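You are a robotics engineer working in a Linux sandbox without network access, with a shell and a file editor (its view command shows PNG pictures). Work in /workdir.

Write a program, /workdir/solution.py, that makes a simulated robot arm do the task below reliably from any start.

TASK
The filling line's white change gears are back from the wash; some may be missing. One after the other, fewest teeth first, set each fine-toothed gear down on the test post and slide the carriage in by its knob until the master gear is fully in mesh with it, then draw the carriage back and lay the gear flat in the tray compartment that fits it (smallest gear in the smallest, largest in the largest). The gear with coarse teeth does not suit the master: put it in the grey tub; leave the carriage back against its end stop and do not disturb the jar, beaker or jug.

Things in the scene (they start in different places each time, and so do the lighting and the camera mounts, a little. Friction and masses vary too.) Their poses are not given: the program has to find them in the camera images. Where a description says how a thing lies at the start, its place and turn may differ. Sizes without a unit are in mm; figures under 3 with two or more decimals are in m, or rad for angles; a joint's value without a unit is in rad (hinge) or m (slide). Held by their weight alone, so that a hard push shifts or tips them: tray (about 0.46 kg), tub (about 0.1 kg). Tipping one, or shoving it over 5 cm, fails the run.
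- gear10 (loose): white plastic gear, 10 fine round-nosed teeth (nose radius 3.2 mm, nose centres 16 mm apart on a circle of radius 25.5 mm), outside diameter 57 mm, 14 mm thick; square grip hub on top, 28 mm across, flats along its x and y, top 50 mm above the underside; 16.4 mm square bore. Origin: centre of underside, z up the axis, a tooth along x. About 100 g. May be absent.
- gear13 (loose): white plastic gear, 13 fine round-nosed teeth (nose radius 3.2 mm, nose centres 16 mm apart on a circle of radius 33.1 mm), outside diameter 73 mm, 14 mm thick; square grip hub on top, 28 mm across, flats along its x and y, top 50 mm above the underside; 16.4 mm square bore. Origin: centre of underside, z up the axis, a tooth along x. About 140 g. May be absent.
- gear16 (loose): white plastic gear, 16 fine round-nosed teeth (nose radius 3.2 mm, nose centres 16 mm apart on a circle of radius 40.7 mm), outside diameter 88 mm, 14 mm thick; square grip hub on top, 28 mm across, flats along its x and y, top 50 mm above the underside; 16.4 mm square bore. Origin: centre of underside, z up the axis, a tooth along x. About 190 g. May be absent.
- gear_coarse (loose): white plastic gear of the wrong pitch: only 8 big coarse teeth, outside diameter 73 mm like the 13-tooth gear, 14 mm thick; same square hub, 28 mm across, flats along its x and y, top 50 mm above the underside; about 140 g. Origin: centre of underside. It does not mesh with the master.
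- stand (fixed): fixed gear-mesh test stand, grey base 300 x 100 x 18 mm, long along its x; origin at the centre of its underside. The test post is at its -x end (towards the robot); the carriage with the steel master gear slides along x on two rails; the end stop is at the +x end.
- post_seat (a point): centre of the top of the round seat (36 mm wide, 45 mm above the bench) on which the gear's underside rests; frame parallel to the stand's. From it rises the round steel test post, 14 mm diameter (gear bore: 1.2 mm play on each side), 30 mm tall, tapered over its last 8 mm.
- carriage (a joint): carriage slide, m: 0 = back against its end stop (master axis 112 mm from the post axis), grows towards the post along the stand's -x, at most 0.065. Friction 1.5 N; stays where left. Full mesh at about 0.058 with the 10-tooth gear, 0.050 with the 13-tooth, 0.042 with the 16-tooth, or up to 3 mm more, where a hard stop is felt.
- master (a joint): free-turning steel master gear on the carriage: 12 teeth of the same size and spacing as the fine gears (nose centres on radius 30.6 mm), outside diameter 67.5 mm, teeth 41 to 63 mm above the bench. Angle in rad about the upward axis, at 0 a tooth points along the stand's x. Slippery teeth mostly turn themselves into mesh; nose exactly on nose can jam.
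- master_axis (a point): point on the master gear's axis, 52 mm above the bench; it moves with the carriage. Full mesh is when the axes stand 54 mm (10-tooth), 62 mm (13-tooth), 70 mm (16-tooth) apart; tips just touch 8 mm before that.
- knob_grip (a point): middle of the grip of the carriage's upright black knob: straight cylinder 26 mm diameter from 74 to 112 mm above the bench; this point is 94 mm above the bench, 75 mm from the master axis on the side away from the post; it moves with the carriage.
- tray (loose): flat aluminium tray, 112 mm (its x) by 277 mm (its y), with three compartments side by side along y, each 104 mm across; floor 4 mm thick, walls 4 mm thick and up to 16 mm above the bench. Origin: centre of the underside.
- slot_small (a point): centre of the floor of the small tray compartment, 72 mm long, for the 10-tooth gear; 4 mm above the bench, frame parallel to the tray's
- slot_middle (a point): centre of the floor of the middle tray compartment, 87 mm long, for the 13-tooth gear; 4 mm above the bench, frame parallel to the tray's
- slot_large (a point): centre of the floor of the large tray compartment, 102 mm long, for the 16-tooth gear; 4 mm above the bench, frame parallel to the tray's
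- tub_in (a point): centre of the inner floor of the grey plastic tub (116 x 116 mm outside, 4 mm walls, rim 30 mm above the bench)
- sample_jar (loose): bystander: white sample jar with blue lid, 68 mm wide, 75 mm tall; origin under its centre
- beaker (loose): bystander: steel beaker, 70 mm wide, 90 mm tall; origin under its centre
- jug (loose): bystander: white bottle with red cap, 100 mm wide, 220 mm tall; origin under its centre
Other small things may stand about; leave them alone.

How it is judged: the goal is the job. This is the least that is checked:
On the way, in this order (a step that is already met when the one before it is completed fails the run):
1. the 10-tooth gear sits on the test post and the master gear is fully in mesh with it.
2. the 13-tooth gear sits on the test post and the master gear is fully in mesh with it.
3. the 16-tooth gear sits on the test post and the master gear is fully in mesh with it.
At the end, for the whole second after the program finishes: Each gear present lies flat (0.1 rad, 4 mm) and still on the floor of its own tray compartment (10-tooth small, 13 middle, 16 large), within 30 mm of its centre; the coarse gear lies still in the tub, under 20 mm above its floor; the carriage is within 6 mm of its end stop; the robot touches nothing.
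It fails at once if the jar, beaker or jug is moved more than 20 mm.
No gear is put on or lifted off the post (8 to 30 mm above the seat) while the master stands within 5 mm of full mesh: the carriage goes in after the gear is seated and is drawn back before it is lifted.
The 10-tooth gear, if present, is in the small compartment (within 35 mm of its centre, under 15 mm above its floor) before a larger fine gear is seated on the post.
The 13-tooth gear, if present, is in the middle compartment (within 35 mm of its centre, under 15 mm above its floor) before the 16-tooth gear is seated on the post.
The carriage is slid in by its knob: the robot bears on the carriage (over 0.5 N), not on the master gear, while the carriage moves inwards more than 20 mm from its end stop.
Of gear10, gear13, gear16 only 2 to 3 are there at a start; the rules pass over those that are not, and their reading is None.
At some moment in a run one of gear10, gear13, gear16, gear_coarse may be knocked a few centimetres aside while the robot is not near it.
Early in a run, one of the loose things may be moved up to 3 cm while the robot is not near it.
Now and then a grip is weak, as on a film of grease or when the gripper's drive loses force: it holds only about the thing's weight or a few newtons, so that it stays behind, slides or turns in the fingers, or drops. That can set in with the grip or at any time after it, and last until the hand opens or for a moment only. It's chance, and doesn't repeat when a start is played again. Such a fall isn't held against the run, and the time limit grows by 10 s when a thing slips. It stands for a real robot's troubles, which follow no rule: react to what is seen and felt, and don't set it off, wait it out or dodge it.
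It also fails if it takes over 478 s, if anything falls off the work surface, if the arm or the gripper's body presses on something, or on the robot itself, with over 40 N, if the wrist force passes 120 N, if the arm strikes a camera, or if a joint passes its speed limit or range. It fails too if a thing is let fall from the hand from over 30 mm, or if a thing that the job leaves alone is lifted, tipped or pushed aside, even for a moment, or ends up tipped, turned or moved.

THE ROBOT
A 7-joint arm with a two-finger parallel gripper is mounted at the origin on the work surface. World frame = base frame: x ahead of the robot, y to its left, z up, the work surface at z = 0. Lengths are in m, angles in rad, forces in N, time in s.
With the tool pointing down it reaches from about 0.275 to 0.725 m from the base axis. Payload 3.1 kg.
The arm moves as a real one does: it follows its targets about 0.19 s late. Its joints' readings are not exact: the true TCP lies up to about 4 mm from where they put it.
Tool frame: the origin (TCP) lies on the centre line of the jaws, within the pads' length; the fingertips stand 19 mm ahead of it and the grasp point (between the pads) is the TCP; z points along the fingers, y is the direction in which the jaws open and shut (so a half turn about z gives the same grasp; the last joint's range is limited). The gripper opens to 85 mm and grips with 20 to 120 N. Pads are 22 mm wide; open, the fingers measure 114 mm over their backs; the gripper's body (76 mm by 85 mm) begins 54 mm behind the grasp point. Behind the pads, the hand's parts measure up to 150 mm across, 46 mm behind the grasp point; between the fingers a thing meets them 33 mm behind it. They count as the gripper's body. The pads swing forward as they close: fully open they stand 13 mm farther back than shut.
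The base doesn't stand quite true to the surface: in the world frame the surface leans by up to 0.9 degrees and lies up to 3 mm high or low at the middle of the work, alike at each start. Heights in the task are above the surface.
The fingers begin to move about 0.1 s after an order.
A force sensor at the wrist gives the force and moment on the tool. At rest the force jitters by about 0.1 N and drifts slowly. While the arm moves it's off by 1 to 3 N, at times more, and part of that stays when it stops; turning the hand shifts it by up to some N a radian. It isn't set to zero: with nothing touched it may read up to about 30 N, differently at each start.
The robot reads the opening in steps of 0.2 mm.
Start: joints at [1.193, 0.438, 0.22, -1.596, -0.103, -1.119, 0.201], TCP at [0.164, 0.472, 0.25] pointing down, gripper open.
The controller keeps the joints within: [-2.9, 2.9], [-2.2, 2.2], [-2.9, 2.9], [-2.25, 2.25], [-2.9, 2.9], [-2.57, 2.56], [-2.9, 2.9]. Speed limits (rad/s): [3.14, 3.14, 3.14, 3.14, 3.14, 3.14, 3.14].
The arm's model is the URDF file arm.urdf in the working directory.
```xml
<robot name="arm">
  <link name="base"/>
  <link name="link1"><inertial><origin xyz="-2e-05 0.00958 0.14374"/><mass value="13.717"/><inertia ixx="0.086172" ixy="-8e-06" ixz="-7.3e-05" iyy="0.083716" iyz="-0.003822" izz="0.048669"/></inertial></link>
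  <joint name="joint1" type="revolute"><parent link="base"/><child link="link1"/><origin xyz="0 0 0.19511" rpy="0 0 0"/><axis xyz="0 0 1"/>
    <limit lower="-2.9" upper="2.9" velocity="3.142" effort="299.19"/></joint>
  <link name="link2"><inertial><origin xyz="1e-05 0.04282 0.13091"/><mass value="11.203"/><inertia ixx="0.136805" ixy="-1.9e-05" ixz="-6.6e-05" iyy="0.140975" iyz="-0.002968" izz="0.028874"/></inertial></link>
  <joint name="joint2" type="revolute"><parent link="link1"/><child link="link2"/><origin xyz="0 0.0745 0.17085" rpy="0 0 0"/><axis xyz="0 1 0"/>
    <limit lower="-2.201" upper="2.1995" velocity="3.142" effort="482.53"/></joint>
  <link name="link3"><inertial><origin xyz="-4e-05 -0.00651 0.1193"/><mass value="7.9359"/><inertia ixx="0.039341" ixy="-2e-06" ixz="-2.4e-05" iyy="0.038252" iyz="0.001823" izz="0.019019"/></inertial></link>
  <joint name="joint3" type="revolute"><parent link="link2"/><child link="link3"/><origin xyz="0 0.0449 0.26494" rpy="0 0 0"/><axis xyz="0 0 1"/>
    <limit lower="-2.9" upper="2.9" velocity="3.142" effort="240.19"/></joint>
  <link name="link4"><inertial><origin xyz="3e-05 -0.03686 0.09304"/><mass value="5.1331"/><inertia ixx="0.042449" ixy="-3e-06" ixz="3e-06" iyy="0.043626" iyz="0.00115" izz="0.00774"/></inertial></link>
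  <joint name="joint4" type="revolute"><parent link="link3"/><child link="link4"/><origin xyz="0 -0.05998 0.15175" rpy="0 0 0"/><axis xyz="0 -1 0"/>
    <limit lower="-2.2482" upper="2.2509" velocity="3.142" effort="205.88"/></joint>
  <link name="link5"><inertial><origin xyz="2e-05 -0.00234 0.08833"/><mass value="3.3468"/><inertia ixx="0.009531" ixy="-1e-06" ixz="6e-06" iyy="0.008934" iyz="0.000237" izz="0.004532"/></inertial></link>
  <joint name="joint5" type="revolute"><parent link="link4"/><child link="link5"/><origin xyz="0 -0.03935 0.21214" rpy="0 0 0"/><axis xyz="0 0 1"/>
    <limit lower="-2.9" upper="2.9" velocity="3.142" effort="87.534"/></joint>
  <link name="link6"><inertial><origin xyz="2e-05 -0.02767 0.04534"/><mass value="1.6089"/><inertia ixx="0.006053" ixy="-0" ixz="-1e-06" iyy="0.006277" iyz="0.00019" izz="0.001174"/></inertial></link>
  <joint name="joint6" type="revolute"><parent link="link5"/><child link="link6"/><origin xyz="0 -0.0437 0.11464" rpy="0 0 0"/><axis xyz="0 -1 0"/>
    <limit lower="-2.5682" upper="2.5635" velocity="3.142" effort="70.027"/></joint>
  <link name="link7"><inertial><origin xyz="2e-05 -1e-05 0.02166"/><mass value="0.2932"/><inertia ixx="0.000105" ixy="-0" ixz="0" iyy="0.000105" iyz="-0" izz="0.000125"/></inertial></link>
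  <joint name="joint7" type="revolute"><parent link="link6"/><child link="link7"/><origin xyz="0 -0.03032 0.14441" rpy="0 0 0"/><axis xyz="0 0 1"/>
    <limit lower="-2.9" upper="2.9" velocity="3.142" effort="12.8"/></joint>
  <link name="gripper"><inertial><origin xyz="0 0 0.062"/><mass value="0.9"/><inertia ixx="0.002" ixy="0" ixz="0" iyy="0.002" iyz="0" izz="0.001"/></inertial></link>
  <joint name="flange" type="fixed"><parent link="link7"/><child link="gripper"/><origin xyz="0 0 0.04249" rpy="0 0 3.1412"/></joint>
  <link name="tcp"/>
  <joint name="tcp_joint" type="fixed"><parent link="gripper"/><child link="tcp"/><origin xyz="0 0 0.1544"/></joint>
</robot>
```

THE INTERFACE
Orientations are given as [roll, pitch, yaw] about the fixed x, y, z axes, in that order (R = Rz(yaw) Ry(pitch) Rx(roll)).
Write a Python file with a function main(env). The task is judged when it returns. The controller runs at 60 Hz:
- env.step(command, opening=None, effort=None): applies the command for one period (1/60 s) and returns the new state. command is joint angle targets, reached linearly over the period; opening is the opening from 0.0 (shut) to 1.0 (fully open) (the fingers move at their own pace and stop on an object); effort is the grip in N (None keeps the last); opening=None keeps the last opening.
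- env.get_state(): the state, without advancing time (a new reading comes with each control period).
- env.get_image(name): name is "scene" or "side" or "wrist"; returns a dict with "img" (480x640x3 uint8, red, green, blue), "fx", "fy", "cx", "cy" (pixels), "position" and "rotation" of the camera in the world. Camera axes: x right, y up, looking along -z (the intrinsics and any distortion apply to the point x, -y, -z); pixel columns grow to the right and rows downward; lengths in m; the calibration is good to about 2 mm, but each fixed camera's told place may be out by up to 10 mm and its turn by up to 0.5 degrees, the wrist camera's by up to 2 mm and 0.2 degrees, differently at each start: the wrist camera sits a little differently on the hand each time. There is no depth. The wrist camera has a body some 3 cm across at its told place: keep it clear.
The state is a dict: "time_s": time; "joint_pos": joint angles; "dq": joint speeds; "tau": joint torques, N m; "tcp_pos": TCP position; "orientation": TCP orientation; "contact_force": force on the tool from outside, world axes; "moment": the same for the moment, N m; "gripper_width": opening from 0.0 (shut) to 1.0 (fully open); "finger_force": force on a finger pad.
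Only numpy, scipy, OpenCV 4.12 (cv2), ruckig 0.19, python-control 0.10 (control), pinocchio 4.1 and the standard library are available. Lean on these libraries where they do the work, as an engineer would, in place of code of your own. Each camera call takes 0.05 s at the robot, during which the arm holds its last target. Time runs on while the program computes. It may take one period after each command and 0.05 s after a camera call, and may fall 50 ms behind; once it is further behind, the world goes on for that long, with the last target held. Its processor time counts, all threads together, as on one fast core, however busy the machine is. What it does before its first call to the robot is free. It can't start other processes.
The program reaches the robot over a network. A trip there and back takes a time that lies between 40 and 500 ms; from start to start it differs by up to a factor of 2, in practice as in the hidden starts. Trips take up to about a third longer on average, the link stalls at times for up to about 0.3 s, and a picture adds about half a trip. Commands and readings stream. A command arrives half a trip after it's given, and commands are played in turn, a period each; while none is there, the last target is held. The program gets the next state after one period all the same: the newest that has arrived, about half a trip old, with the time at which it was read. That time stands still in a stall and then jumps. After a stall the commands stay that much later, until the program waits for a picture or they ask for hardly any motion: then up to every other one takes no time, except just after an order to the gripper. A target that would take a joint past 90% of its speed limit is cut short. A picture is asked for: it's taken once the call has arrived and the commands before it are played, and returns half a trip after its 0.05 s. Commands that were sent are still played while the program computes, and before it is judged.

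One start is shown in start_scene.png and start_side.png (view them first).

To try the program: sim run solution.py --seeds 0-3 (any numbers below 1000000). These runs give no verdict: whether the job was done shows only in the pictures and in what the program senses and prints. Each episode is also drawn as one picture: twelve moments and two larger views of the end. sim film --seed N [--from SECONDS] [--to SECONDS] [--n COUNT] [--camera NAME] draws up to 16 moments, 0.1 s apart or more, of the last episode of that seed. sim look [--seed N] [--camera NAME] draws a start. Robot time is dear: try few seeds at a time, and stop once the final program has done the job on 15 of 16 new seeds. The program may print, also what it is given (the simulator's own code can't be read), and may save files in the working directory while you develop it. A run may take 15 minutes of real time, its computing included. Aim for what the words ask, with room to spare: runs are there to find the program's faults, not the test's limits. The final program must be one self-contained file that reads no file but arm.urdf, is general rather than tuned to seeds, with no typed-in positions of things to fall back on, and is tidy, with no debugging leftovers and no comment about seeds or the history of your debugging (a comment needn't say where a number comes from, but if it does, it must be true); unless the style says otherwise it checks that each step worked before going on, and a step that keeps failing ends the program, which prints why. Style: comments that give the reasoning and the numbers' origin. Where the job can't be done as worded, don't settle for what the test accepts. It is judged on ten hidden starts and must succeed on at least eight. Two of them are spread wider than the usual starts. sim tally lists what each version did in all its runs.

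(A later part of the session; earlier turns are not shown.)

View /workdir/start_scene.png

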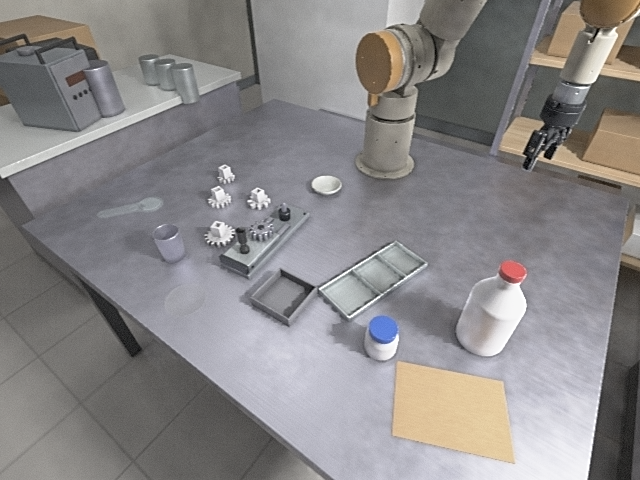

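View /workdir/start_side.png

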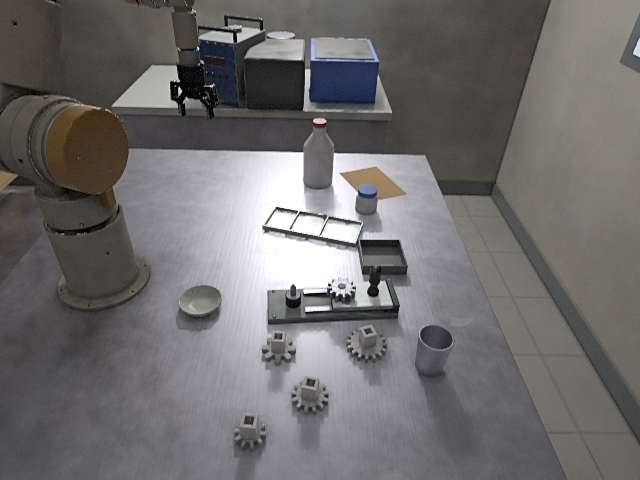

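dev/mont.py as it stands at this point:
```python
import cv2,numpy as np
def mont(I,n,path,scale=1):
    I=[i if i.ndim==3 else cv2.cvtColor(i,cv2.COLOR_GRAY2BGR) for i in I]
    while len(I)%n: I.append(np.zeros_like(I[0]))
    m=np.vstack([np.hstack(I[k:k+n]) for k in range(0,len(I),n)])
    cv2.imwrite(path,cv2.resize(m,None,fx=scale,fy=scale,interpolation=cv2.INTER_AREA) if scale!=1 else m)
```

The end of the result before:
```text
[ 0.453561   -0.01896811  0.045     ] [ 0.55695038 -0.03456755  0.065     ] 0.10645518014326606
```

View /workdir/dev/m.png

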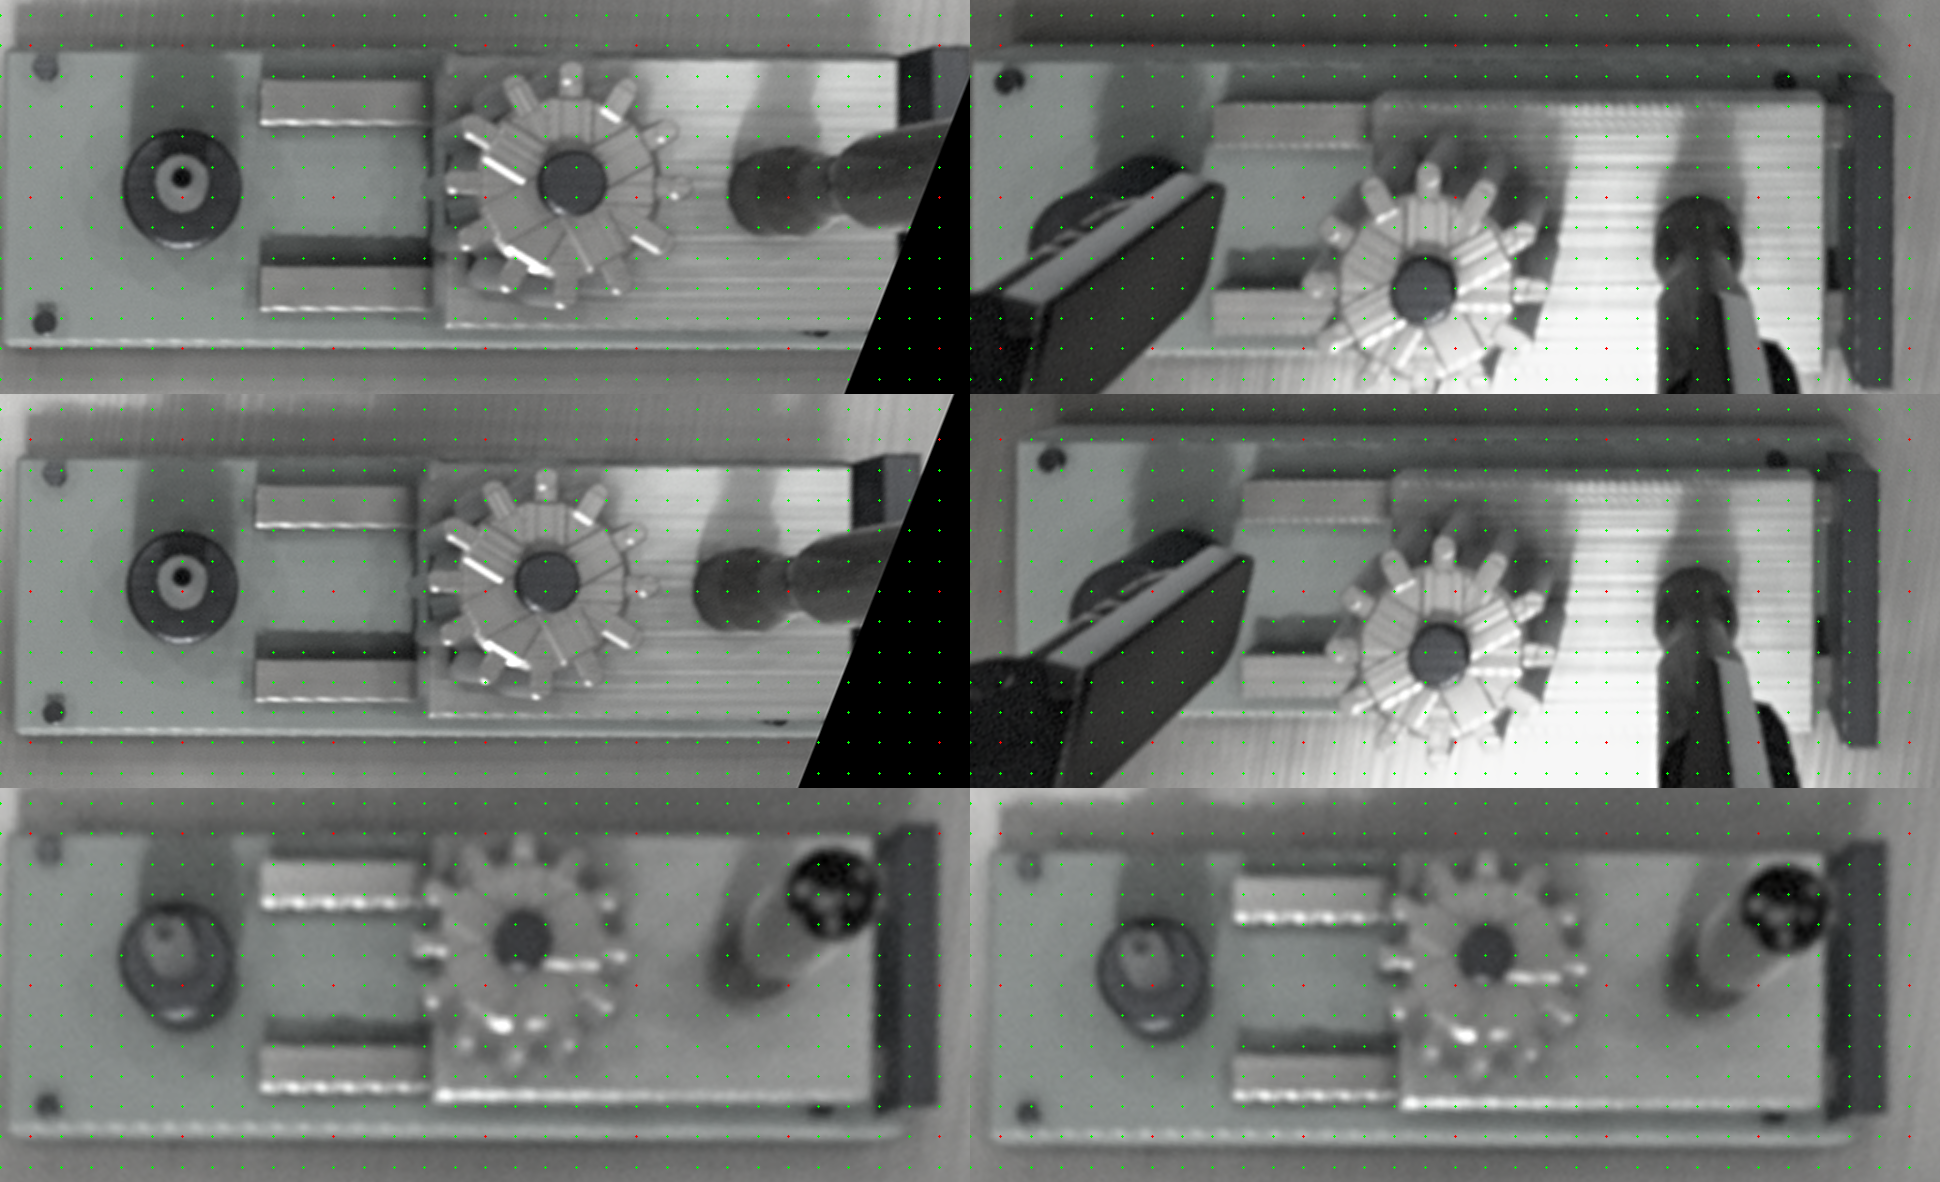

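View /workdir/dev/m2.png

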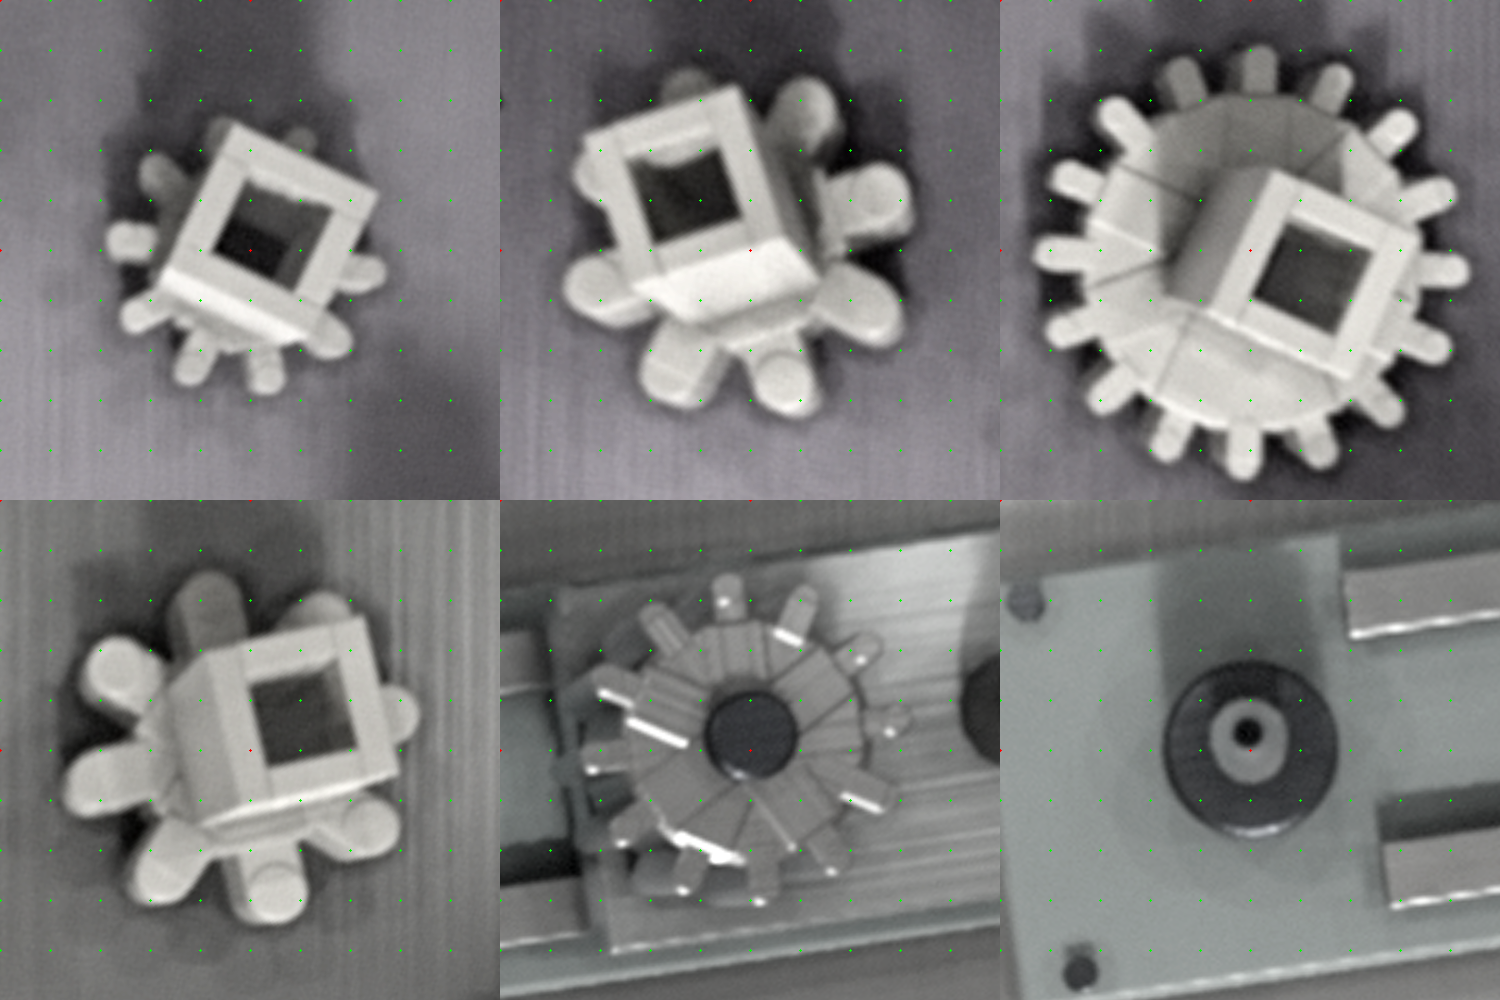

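```bash
cd /workdir/dev; cat > vis.py <<'E'
import numpy as np, cv2
from scipy.spatial.transform import Rotation as Rot
from scipy import fft
MM = 1e-3

def frame(x=0., y=0., z=0., yaw=0., rx=0., ry=0.):
    T = np.eye(4)
    c, s = np.cos(yaw), np.sin(yaw)
    T[:3, :3] = cv2.Rodrigues(np.array([rx, ry, 0.]))[0] @ [[c, -s, 0], [s, c, 0], [0, 0, 1]]
    T[:3, 3] = x, y, z
    return T

def twist(v):
    T = np.eye(4)
    T[:3, :3] = cv2.Rodrigues(np.array(v[3:6], float))[0]
    T[:3, 3] = v[:3]
    return T

def apply(T, P):
    return P @ T[:3, :3].T + T[:3, 3]

class View:
    K1=0.; FS=1.; DC=np.zeros(2)
    def __init__(self, d, width=1.0):
        self.rgb = d['img']
        g = cv2.cvtColor(d['img'], cv2.COLOR_RGB2GRAY).astype(np.float32)
        self.grey = cv2.GaussianBlur(g, (0, 0), 0.7)
        self.f = np.array([d['fx'], d['fy']]); self.c = np.array([d['cx'], d['cy']])
        self.T = np.eye(4)
        self.T[:3, :3] = Rot.from_euler('xyz', d['rotation']).as_matrix() @ np.diag([1., -1, -1])
        self.T[:3, 3] = d['position']
        self.free = np.zeros(g.shape, np.uint8); self.free[4:-4, 4:-4] = 1
        h = 98 * width
        cv2.fillPoly(self.free, [np.int32([(0, 360), (120, 350),(305 - h, 292), (362 - h, 292), (368 - h, 372), (315, 400), (385+h*.9, 400), (347 + h, 335),
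                     (347 + h, 292), (385 + h, 292), (560, 350), (640, 360), (640, 480), (0, 480)])], 0)
    def project(self, P, T=None):
        T = self.T if T is None else T
        c = (P - T[:3, 3]) @ T[:3, :3]
        n = c[..., :2] / np.maximum(c[..., 2:], 1e-3)
        if View.K1: n = n*(1+View.K1*(n**2).sum(-1,keepdims=True))
        return n * self.f*View.FS + self.c+View.DC
    def sample(self, uv):
        return cv2.remap(self.grey, uv.astype(np.float32), None, cv2.INTER_LINEAR)
    def sees(self, uv):
        i = np.clip(np.rint(uv), 0, [639, 479]).astype(int)
        return self.free[i[..., 1], i[..., 0]] > 0

def rect(x0, x1, y0, y1, n=(8, 8), sides='xXyY'):
    out = []
    for s in sides:
        k = n[1] if s in 'xX' else n[0]
        t = (np.arange(k) + .5) / k; o = np.ones(k)
        out.append({'x': [x0 * o, y0 + t * (y1 - y0), -o, 0 * o], 'X': [x1 * o, y0 + t * (y1 - y0), o, 0 * o],
                    'y': [x0 + t * (x1 - x0), y0 * o, 0 * o, -o], 'Y': [x0 + t * (x1 - x0), y1 * o, 0 * o, o]}[s])
    return np.hstack(out).T

def ring(x, y, r, n=24):
    a = (np.arange(n) + .5) * 2 * np.pi / n
    return np.c_[x + r * np.cos(a), y + r * np.sin(a), np.cos(a), np.sin(a)]

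def hole(o):
    return o * [1, 1, -1, -1]

def teeth(n, rp, rn, flank):
    a = np.radians([-75, -38, 0, 38, 75])
    o = np.vstack([np.c_[rp + rn * np.cos(a), rn * np.sin(a), np.cos(a), np.sin(a)], [[rp - flank, rn, 0, 1], [rp - flank, -rn, 0, -1]]])
    z = (o[:, 0::2] + 1j * o[:, 1::2])[None] * np.exp(2j * np.pi * np.arange(n) / n)[:, None, None]
    z = z.reshape(-1, 2)
    return np.c_[z[:, 0].real, z[:, 0].imag, z[:, 1].real, z[:, 1].imag]

class Shape:
    def __init__(self):
        self.E = np.zeros((0, 9)); self.boxes = []; self.cyls = []
    def edge(self, o, z, shade=0, when=0, w=1.):
        """when: 0 always, +1 if wall faces the camera, -1 if it faces away"""
        k = np.ones(len(o))
        self.E = np.vstack([self.E, np.c_[o[:, :2] * MM, k * z * MM, o[:, 2:], 0 * k, k * shade, k * when, k * w]])
        return self
    def outline(self, o, z0, z1, shade=0, w=1.):
        return self.edge(o, z1, shade, -1, w).edge(o, z0, shade, 1, w)
    def box(self, *b): self.boxes.append(np.array(b) * MM); return self
    def cyl(self, *c): self.cyls.append(np.array(c) * MM); return self
    def visible(self, eye):
        P, N, when = self.E[:, :3], self.E[:, 3:6], self.E[:, 7]
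        d = eye - P
        ok = when * (N * d).sum(1) >= 0
        slope = d[:, :2] / d[:, 2:]
        for x0, x1, y0, y1, z0, z1 in self.boxes:
            with np.errstate(divide='ignore', invalid='ignore'):
                t = np.stack([([x0 + 2e-4, y0 + 2e-4] - P[:, :2]) / slope, ([x1 - 2e-4, y1 - 2e-4] - P[:, :2]) / slope])
            ok &= ~(np.maximum(t.min(0).max(1), np.maximum(z0 - P[:, 2], 3e-4)) < np.minimum(t.max(0).min(1), z1 - P[:, 2]))
        for x, y, r, z0, z1 in self.cyls:
            lo, hi = np.maximum(z0 - P[:, 2], 0), z1 - P[:, 2]
            c = [x, y] - P[:, :2]
            t = np.clip((c * slope).sum(1) / ((slope ** 2).sum(1) + 1e-12), lo, hi)
            ok &= ~((hi > lo + 3e-4) & (np.linalg.norm(c - slope * t[:, None], axis=1) < r - 2e-4))
        return ok

GEARS = {'gear10': (10, 25.5, 3.2), 'gear13': (13, 33.1, 3.2), 'gear16': (16, 40.7, 3.2), 'coarse': (8, 30.5, 6.)}
def gear_shape(n, rp, rn):
    s = Shape().outline(teeth(n, rp, rn, 2.5), 0, 14, 1)
    s.edge(rect(-14, 14, -14, 14, (7, 7)), 50, 0).edge(hole(rect(-8.2, 8.2, -8.2, 8.2, (5, 5))), 50, 1, w=2)
    s.box(-14, 14, -14, 14, 14, 50).cyl(0, 0, rp - 2 * rn, 0, 14)
    for k in range(n): s.cyl(rp * np.cos(2 * np.pi * k / n), rp * np.sin(2 * np.pi * k / n), rn, 0, 14)
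    return s

def tray_shape():
    s = Shape().edge(rect(-56, 56, -138.5, 138.5, (12, 30)), 16)
    y = -134.5
    for l in (72, 87, 102):
        s.edge(hole(rect(-52, 52, y, y + l, (12, 9))), 16); y += l + 4
    return s
def tub_shape():
    return Shape().edge(rect(-58, 58, -58, 58, (14, 14)), 30).edge(hole(rect(-54, 54, -54, 54, (14, 14))), 30)

def match(view, cam, shape, T, reach, idx=None):
    """edge search"""
    if idx is None:
        idx = np.flatnonzero(shape.visible(apply(np.linalg.inv(T), cam[:3, 3])))
    E = shape.E[idx]
    P = apply(T, E[:, :3]); tang = np.cross([0, 0, 1.], E[:, 3:6]) @ T[:3, :3].T
    uv = view.project(P, cam); t = view.project(P + 1e-4 * tang, cam) - uv
    t /= np.linalg.norm(t, axis=1, keepdims=True) + 1e-12
    n = np.c_[-t[:, 1], t[:, 0]]      # outward
    ok = view.sees(uv)
    idx, E, uv, n, t = idx[ok], E[ok], uv[ok], n[ok], t[ok]
    if not len(idx): return idx, uv, n, np.zeros(0), np.zeros(0)
    s = np.arange(-np.ceil(reach) - 1.5, np.ceil(reach) + 1.6, .5)
    line = uv[:, None] + s[:, None] * n[:, None]
    I = sum(view.sample(line + k * t[:, None]) for k in (-1, 0, 1)) / 3
    g = (I[:, :-2] - I[:, 2:]) / np.sqrt((I[:, 1:-1] + 20) / 140); s = s[1:-1]
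    g = np.where(E[:, 6:7] == 0, np.abs(g), g * E[:, 6:7])
    a, b, c = g[:, :-2], g[:, 1:-1], g[:, 2:]; s = s[1:-1]
    peak = (b >= a) & (b > c) & (b > 0)
    strength = np.where(peak, b * b / (b * b + 16), 0)
    k = np.argmax(strength * np.sqrt(np.abs(b)) * np.exp(-.5 * (s / reach * 1.5) ** 2), 1); r = np.arange(len(k))
    a, b, c = a[r, k], b[r, k], c[r, k]
    off = s[k] + np.clip(.25 * (a - c) / np.minimum(a - 2 * b + c, -1e-6), -.25, .25)
    return idx, uv + off[:, None] * n, n, strength[r, k], off

def fit(scene, x0, sigma, reaches=(6, 4, 3, 2, 1.5), start=None):
    """scene(x)-> list of (view,cam,shape,T)"""
    x0 = np.array(x0, float); sigma = np.array(sigma, float); x = x0.copy() if start is None else np.array(start,float); free = np.flatnonzero(sigma)
    for reach in reaches:
        M = [match(*s, reach) for s in scene(x)]
        def res(x):
            return np.concatenate([((v.project(apply(T, sh.E[m[0], :3]), cam) - m[1]) * m[2]).sum(1) for (v, cam, sh, T), m in zip(scene(x), M)])
        w0 = np.concatenate([m[3] * s[2].E[m[0], 8] for s, m in zip(scene(x), M)])
        r = res(x)
        J = np.stack([(res(x + np.eye(len(x))[i] * sigma[i] * 1e-3) - r) * 1e3 for i in free], 1)
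        u = (x - x0)[free] / sigma[free]; d = np.zeros(len(free))
        for _ in range(6):
            w = w0 / (1 + ((r + J @ d) / (.35 * reach)) ** 2) ** 2
            d = -np.linalg.solve((J.T * w) @ J + np.eye(len(free)), (J.T * w) @ r + u)
        x[free] += d * sigma[free]
    return x, score(scene(x))

def score(parts):
    M = [match(*s, 2) for s in parts]
    q = np.concatenate([m[3] * np.exp(-.5 * (m[4] / .8) ** 2) for m in M])
    return q.sum() / max(len(q), 30)

def ortho(view, z, lo, shape, res):
    X, Y = np.meshgrid(lo[0] + res * np.arange(shape[1]), lo[1] + res * np.arange(shape[0]))
    uv = view.project(np.stack([X, Y, 0 * X + z], -1))
    return view.sample(uv), view.sees(uv)

def draw(img, view, cam, shape, T, k=1, col=(0, 0, 255)):
    idx = shape.visible(apply(np.linalg.inv(T), cam[:3, 3]))
    for u in view.project(apply(T, shape.E[idx, :3]), cam):
        if abs(u).max() < 2000: cv2.circle(img, (int(round((u[0] + .5) * k - .5)), int(round((u[1] + .5) * k - .5))), 1 if k > 1 else 0, col, -1)

def peaks(S, n, gap):
    S = S.copy(); out = []
    for _ in range(n):
        i, j = np.unravel_index(np.argmax(S), S.shape); out.append((i, j, S[i, j]))
        S[max(i - gap, 0):i + gap + 1, max(j - gap, 0):j + gap + 1] = -9
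    return out

def find_teeth(views, name, z, lo, hi, count=3, res=.00125):
    n, rp, rn = GEARS[name] if isinstance(name,str) else name
    shape = tuple(int(v) for v in (np.array(hi) - lo)[::-1] / res)
    h = int((rp + rn + 3) * MM / res); Y, X = np.mgrid[-h:h + 1, -h:h + 1] * res / MM
    w = np.exp(-.5 * ((np.hypot(X, Y) - rp + 1) / 2) ** 2).astype(np.float32); w /= w.sum()
    kc, ks = (w * f(n * np.arctan2(Y, X)).astype(np.float32) for f in (np.cos, np.sin))
    out = []
    for v in views:
        I, ok = ortho(v, z, lo, shape, res)
        I = (I - cv2.GaussianBlur(I, (0, 0), .004 / res)) * ok
        C = cv2.filter2D(I, -1, kc) + 1j * cv2.filter2D(I, -1, ks)
        S = np.abs(C) * 2 ** .5 / np.sqrt(np.maximum(cv2.filter2D(I * I, -1, w), 0) + 16)
        out += [(s, lo[0] + j * res, lo[1] + i * res, np.angle(C[i, j]) / n, v) for i, j, s in peaks(S, count, 20)]
    return sorted(out, key=lambda o: -o[0])

def find_outline(views, shape, lo, hi, yaws, count=3, res=.0025):
    size = tuple(fft.next_fast_len(int(v)) for v in (np.array(hi) - lo)[::-1] / res)
    E = shape.E[shape.E[:, 7] <= 0]
    fields = []
    for z in np.unique(E[:, 2]):
        F = np.zeros(size, np.complex64); W = np.zeros(size, np.float32)
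        for v in views:
            I, ok = ortho(v, z, lo, (2 * size[0], 2 * size[1]), res / 2)
            gx, gy = cv2.Sobel(I, -1, 1, 0) / 8, cv2.Sobel(I, -1, 0, 1) / 8
            k = ok / (gx * gx + gy * gy + 9)
            down = lambda a: cv2.GaussianBlur(a.astype(np.float32), (0, 0), 1.5)[::2, ::2]
            F += down((gx * gx - gy * gy) * k) + 1j * down(2 * gx * gy * k); W += down(ok)
        F /= np.maximum(W, 1)
        F -= cv2.GaussianBlur(F.real, (0, 0), 6) + 1j * cv2.GaussianBlur(F.imag, (0, 0), 6)
        fields.append((E[E[:, 2] == z], fft.fft2(F)))
    best = np.full(size, -9, np.float32); arg = np.zeros(size)
    for a in yaws:
        S = 0
        for e, F in fields:
            p = (e[:, 0] + 1j * e[:, 1]) * np.exp(1j * a) / res
            K = np.zeros(size, np.complex64)
            np.add.at(K, (np.rint(p.imag).astype(int), np.rint(p.real).astype(int)), ((e[:, 3] + 1j * e[:, 4]) * np.exp(1j * a)) ** 2)
            S = S + F * np.conj(fft.fft2(K))
        S = fft.ifft2(S).real / len(E)
        arg[S > best] = a; best = np.maximum(best, S)
    return [(s, lo[0] + j * res, lo[1] + i * res, arg[i, j]) for i, j, s in peaks(best, count, 8)]

G0=dict(bx0=-58,screw=-46,screwy=42,screw2=212,screwz=20,screwr=3.7,rx=26,ry0=23,ry1=37,rz=27,px0=-32,px1=110,py=42,pz=36,capr=9,capz=66,ex0=222,ex1=234,ey=45,ez=46,tipr=2.5,kz=114)
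def stand_shapes(g=G0):
    b = Shape()
    b.edge(rect(g['bx0'], g['bx0'] + 300, -50, 50, (30, 12), 'xyY'), 18)
    for y in (-1, 1):
        b.edge(ring(g['screw'], y * g['screwy'], g['screwr'], 8), g['screwz'], -1)
        b.edge(rect(g['rx'], 76, *sorted([y * g['ry0'], y * g['ry1']]), (7, 3), 'xyY'), g['rz'])
    b.edge(ring(0, 0, 18, 40), 45, -1, -1, 2).edge(ring(0, 0, 18, 40), 18, -1, 1)
    b.edge(rect(g['ex0'], g['ex1'], -g['ey'], g['ey'], (2, 10)), g['ez'], -1,-1)
    b.cyl(0, 0, 18, 18, 45).cyl(0, 0, 7, 45, 72).cyl(112, 0, 32, 41, 63).cyl(187, 0, 14, 36, 115).box(112+g['px0'], 112+g['px1'], -g['py'], g['py'], 26, g['pz'])
    c = Shape()
    c.edge(rect(g['px0'], g['px1'], -g['py'], g['py'], (16, 10),'xyY'), g['pz']).edge(ring(0, 0, g['capr'], 24), g['capz'], -1, -1, 2)
    c.edge(ring(75, 0, 13, 24), g['kz'], -1, -1)
    c.cyl(0, 0, 32, 41, 63).cyl(75, 0, 13, 36, 112)
    return b, c
E
cat > t1.py <<'E'
from vis import *
import pickle,time
from mont import *
lo,hi=np.array([.2,-.55]),np.array([.9,.55])
b,c=stand_shapes(); st=Shape(); st.E=np.vstack([b.E,c.E+np.r_[.112,np.zeros(8)]])
out={};I=[]
for k in ['b0','b1','b2','b3','b4','a6']:
    L=pickle.load(open(f'data/{k}.pkl','rb')); V=[View(d) for d in L[2:7]]
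    t=time.process_time(); print(k); o=out[k]={}
    for n in GEARS:
        C=find_teeth(V,n,.014,lo,hi); print(n,[tuple(np.round(c[:3],3).tolist()) for c in C[:4]]); o[n]=C[0][:4]
    print(time.process_time()-t)
    for n,sh,yaws in [('tray',tray_shape(),np.arange(0,6.28,.035)),('tub',tub_shape(),np.arange(0,1.57,.05)),('stand',st,np.arange(-1.2,1.2,.03)),('beaker',Shape().edge(ring(0,0,34,60),90),[0])]:
        C=find_outline(V,sh,lo,hi,yaws); print(n,[tuple(np.round(c,3).tolist()) for c in C],time.process_time()-t); o[n]=C[0]
pickle.dump(out,open('det.pkl','wb'))
E
OMP_NUM_THREADS=1 python t1.py
```

```text
b0
gear10 [(0.64, 0.348, -0.295), (0.625, 0.481, -0.27), (0.619, 0.479, -0.266), (0.617, 0.464, -0.276)]
gear13 [(0.898, 0.471, -0.272), (0.843, 0.474, -0.274), (0.634, 0.475, -0.275), (0.613, 0.328, -0.289)]
gear16 [(0.907, 0.335, -0.286), (0.81, 0.336, -0.288), (0.551, 0.466, -0.276), (0.541, 0.465, -0.27)]
coarse [(0.732, 0.578, -0.31), (0.524, 0.608, 0.369), (0.518, 0.538, -0.11), (0.511, 0.578, -0.311)]
1.9797300630000003
tray [(0.438, 0.475, 0.435, 4.375), (0.273, 0.445, 0.445, 1.225), (0.253, 0.542, 0.41, 1.225)] 2.529381388
tub [(0.333, 0.64, 0.288, 1.35), (0.321, 0.545, 0.405, 1.2), (0.294, 0.398, 0.46, 1.25)] 2.830681874
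stand [(0.244, 0.45, -0.13, -0.18), (0.104, 0.422, -0.125, -0.18), (0.102, 0.492, -0.133, -0.21)] 5.571295761
beaker [(0.367, 0.735, -0.253, 0.0), (0.308, 0.682, 0.468, 0.0), (0.249, 0.368, 0.47, 0.0)] 5.820078163
b1
gear10 [(0.831, 0.465, -0.325), (0.689, 0.468, -0.326), (0.673, 0.525, -0.41), (0.664, 0.54, -0.409)]
gear13 [(0.855, 0.532, -0.415), (0.742, 0.534, -0.416), (0.515, 0.634, -0.046), (0.496, 0.465, -0.334)]
gear16 [(0.551, 0.54, -0.423), (0.501, 0.535, -0.424), (0.436, 0.528, -0.346), (0.429, 0.474, -0.341)]
coarse [(0.835, 0.615, -0.18), (0.572, 0.621, -0.181), (0.532, 0.548, -0.078), (0.499, 0.2, -0.079)]
2.005280397
tray [(0.442, 0.485, 0.418, 4.27), (0.281, 0.54, 0.392, 1.12), (0.263, 0.458, 0.43, 1.12)] 2.5731692279999994
tub [(0.437, 0.645, 0.097, 0.0), (0.306, 0.46, 0.428, 1.15), (0.302, 0.548, 0.382, 1.1)] 2.878739735
stand [(0.187, 0.528, -0.075, 0.18), (0.148, 0.505, -0.08, 0.18), (0.098, 0.39, 0.458, -0.48)] 5.686395678
beaker [(0.341, 0.75, -0.233, 0.0), (0.269, 0.712, 0.352, 0.0), (0.258, 0.442, 0.442, 0.0)] 5.9432965620000004
b2
gear10 [(0.689, 0.531, -0.359), (0.614, 0.653, -0.199), (0.608, 0.385, -0.329), (0.604, 0.535, -0.359)]
gear13 [(0.899, 0.376, -0.33), (0.749, 0.379, -0.329), (0.638, 0.659, -0.189), (0.595, 0.661, -0.198)]
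gear16 [(0.9, 0.665, -0.193), (0.729, 0.669, -0.193), (0.541, 0.379, -0.338), (0.521, 0.376, -0.339)]
coarse [(0.831, 0.565, -0.262), (0.695, 0.568, -0.261), (0.628, 0.589, -0.003), (0.565, 0.615, -0.006)]
2.641905133
tray [(0.455, 0.422, 0.347, 4.165), (0.289, 0.398, 0.362, 1.015), (0.244, 0.33, 0.405, 1.015)] 3.517693401999999
tub [(0.37, 0.588, 0.198, 1.4), (0.28, 0.49, 0.305, 1.05), (0.274, 0.355, 0.39, 1.05)] 3.943382645
stand [(0.253, 0.452, -0.02, -0.15), (0.104, 0.448, -0.042, 0.0), (0.103, 0.49, -0.025, -0.15)] 7.555960958
beaker [(0.404, 0.77, -0.223, 0.0), (0.232, 0.51, -0.033, 0.0), (0.23, 0.338, 0.42, 0.0)] 7.880842046999998
b3
gear10 [(0.718, 0.535, -0.288), (0.667, 0.532, -0.289), (0.59, 0.398, -0.356), (0.58, 0.428, -0.348)]
gear13 [(0.62, 0.405, -0.358), (0.617, 0.419, -0.346), (0.533, 0.58, -0.02), (0.514, 0.582, -0.047)]
gear16 [(0.909, 0.412, -0.354), (0.833, 0.414, -0.354), (0.466, 0.476, -0.315), (0.462, 0.478, -0.315)]
coarse [(0.841, 0.408, -0.194), (0.799, 0.408, -0.193), (0.541, 0.598, -0.001), (0.528, 0.682, 0.001)]
2.558424326000001
tray [(0.406, 0.57, 0.338, 4.2), (0.272, 0.545, 0.35, 1.05), (0.213, 0.638, 0.298, 1.05)] 3.4069479849999986
tub [(0.433, 0.673, 0.127, 0.0), (0.287, 0.633, 0.298, 1.05), (0.218, 0.495, 0.375, 1.05)] 3.8365920409999994
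stand [(0.215, 0.478, -0.04, 0.03), (0.103, 0.51, -0.038, 0.0), (0.101, 0.418, -0.04, 0.03)] 7.516018985999999
beaker [(0.338, 0.752, -0.238, 0.0), (0.245, 0.715, 0.372, 0.0), (0.196, 0.425, -0.185, 0.0)] 7.847874564000001
b4
gear10 [(0.698, 0.525, -0.251), (0.651, 0.571, -0.13), (0.64, 0.412, -0.405), (0.636, 0.409, -0.403)]
gear13 [(0.886, 0.408, -0.413), (0.715, 0.409, -0.411), (0.652, 0.564, -0.135), (0.607, 0.57, -0.139)]
gear16 [(0.892, 0.564, -0.145), (0.869, 0.565, -0.144), (0.528, 0.4, -0.414), (0.518, 0.416, -0.413)]
coarse [(0.857, 0.432, -0.284), (0.652, 0.436, -0.283), (0.597, 0.609, 0.025), (0.533, 0.494, -0.28)]
2.5600921569999997
tray [(0.445, 0.44, 0.338, 4.2), (0.279, 0.412, 0.352, 1.05), (0.242, 0.345, 0.392, 1.05)] 3.3934461230000004
tub [(0.357, 0.66, 0.19, 0.0), (0.271, 0.508, 0.3, 1.05), (0.266, 0.37, 0.377, 1.1)] 3.8175541720000012
stand [(0.281, 0.498, 0.005, -0.15), (0.108, 0.55, 0.005, -0.21), (0.106, 0.492, -0.018, -0.03)] 7.4923571540000005
beaker [(0.3, 0.742, -0.255, 0.0), (0.254, 0.478, 0.5, 0.0), (0.243, 0.35, 0.408, 0.0)] 7.829877712999998
a6
gear10 [(0.846, 0.499, -0.33), (0.637, 0.501, -0.331), (0.636, 0.512, -0.478), (0.636, 0.5, -0.33)]
gear13 [(0.873, 0.511, -0.486), (0.708, 0.512, -0.488), (0.681, 0.514, -0.485), (0.606, 0.591, -0.27)]
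gear16 [(0.893, 0.599, -0.268), (0.888, 0.601, -0.268), (0.849, 0.6, -0.268), (0.723, 0.601, -0.269)]
coarse [(0.764, 0.421, -0.216), (0.746, 0.422, -0.215), (0.551, 0.661, -0.068), (0.536, 0.42, -0.216)]
2.6131865870000013
tray [(0.407, 0.515, 0.245, 4.235), (0.281, 0.488, 0.26, 1.12), (0.275, 0.582, 0.213, 1.12)] 3.4680770800000005
tub [(0.326, 0.68, 0.085, 0.15), (0.217, 0.588, 0.202, 1.1), (0.207, 0.512, 0.242, 1.1)] 3.8978820099999965
stand [(0.159, 0.445, -0.083, -0.06), (0.106, 0.442, 0.277, -0.45), (0.101, 0.468, -0.085, -0.03)] 7.607576579000003
beaker [(0.209, 0.51, -0.465, 0.0), (0.203, 0.762, -0.21, 0.0), (0.171, 0.47, 0.52, 0.0)] 7.944172283999997
```

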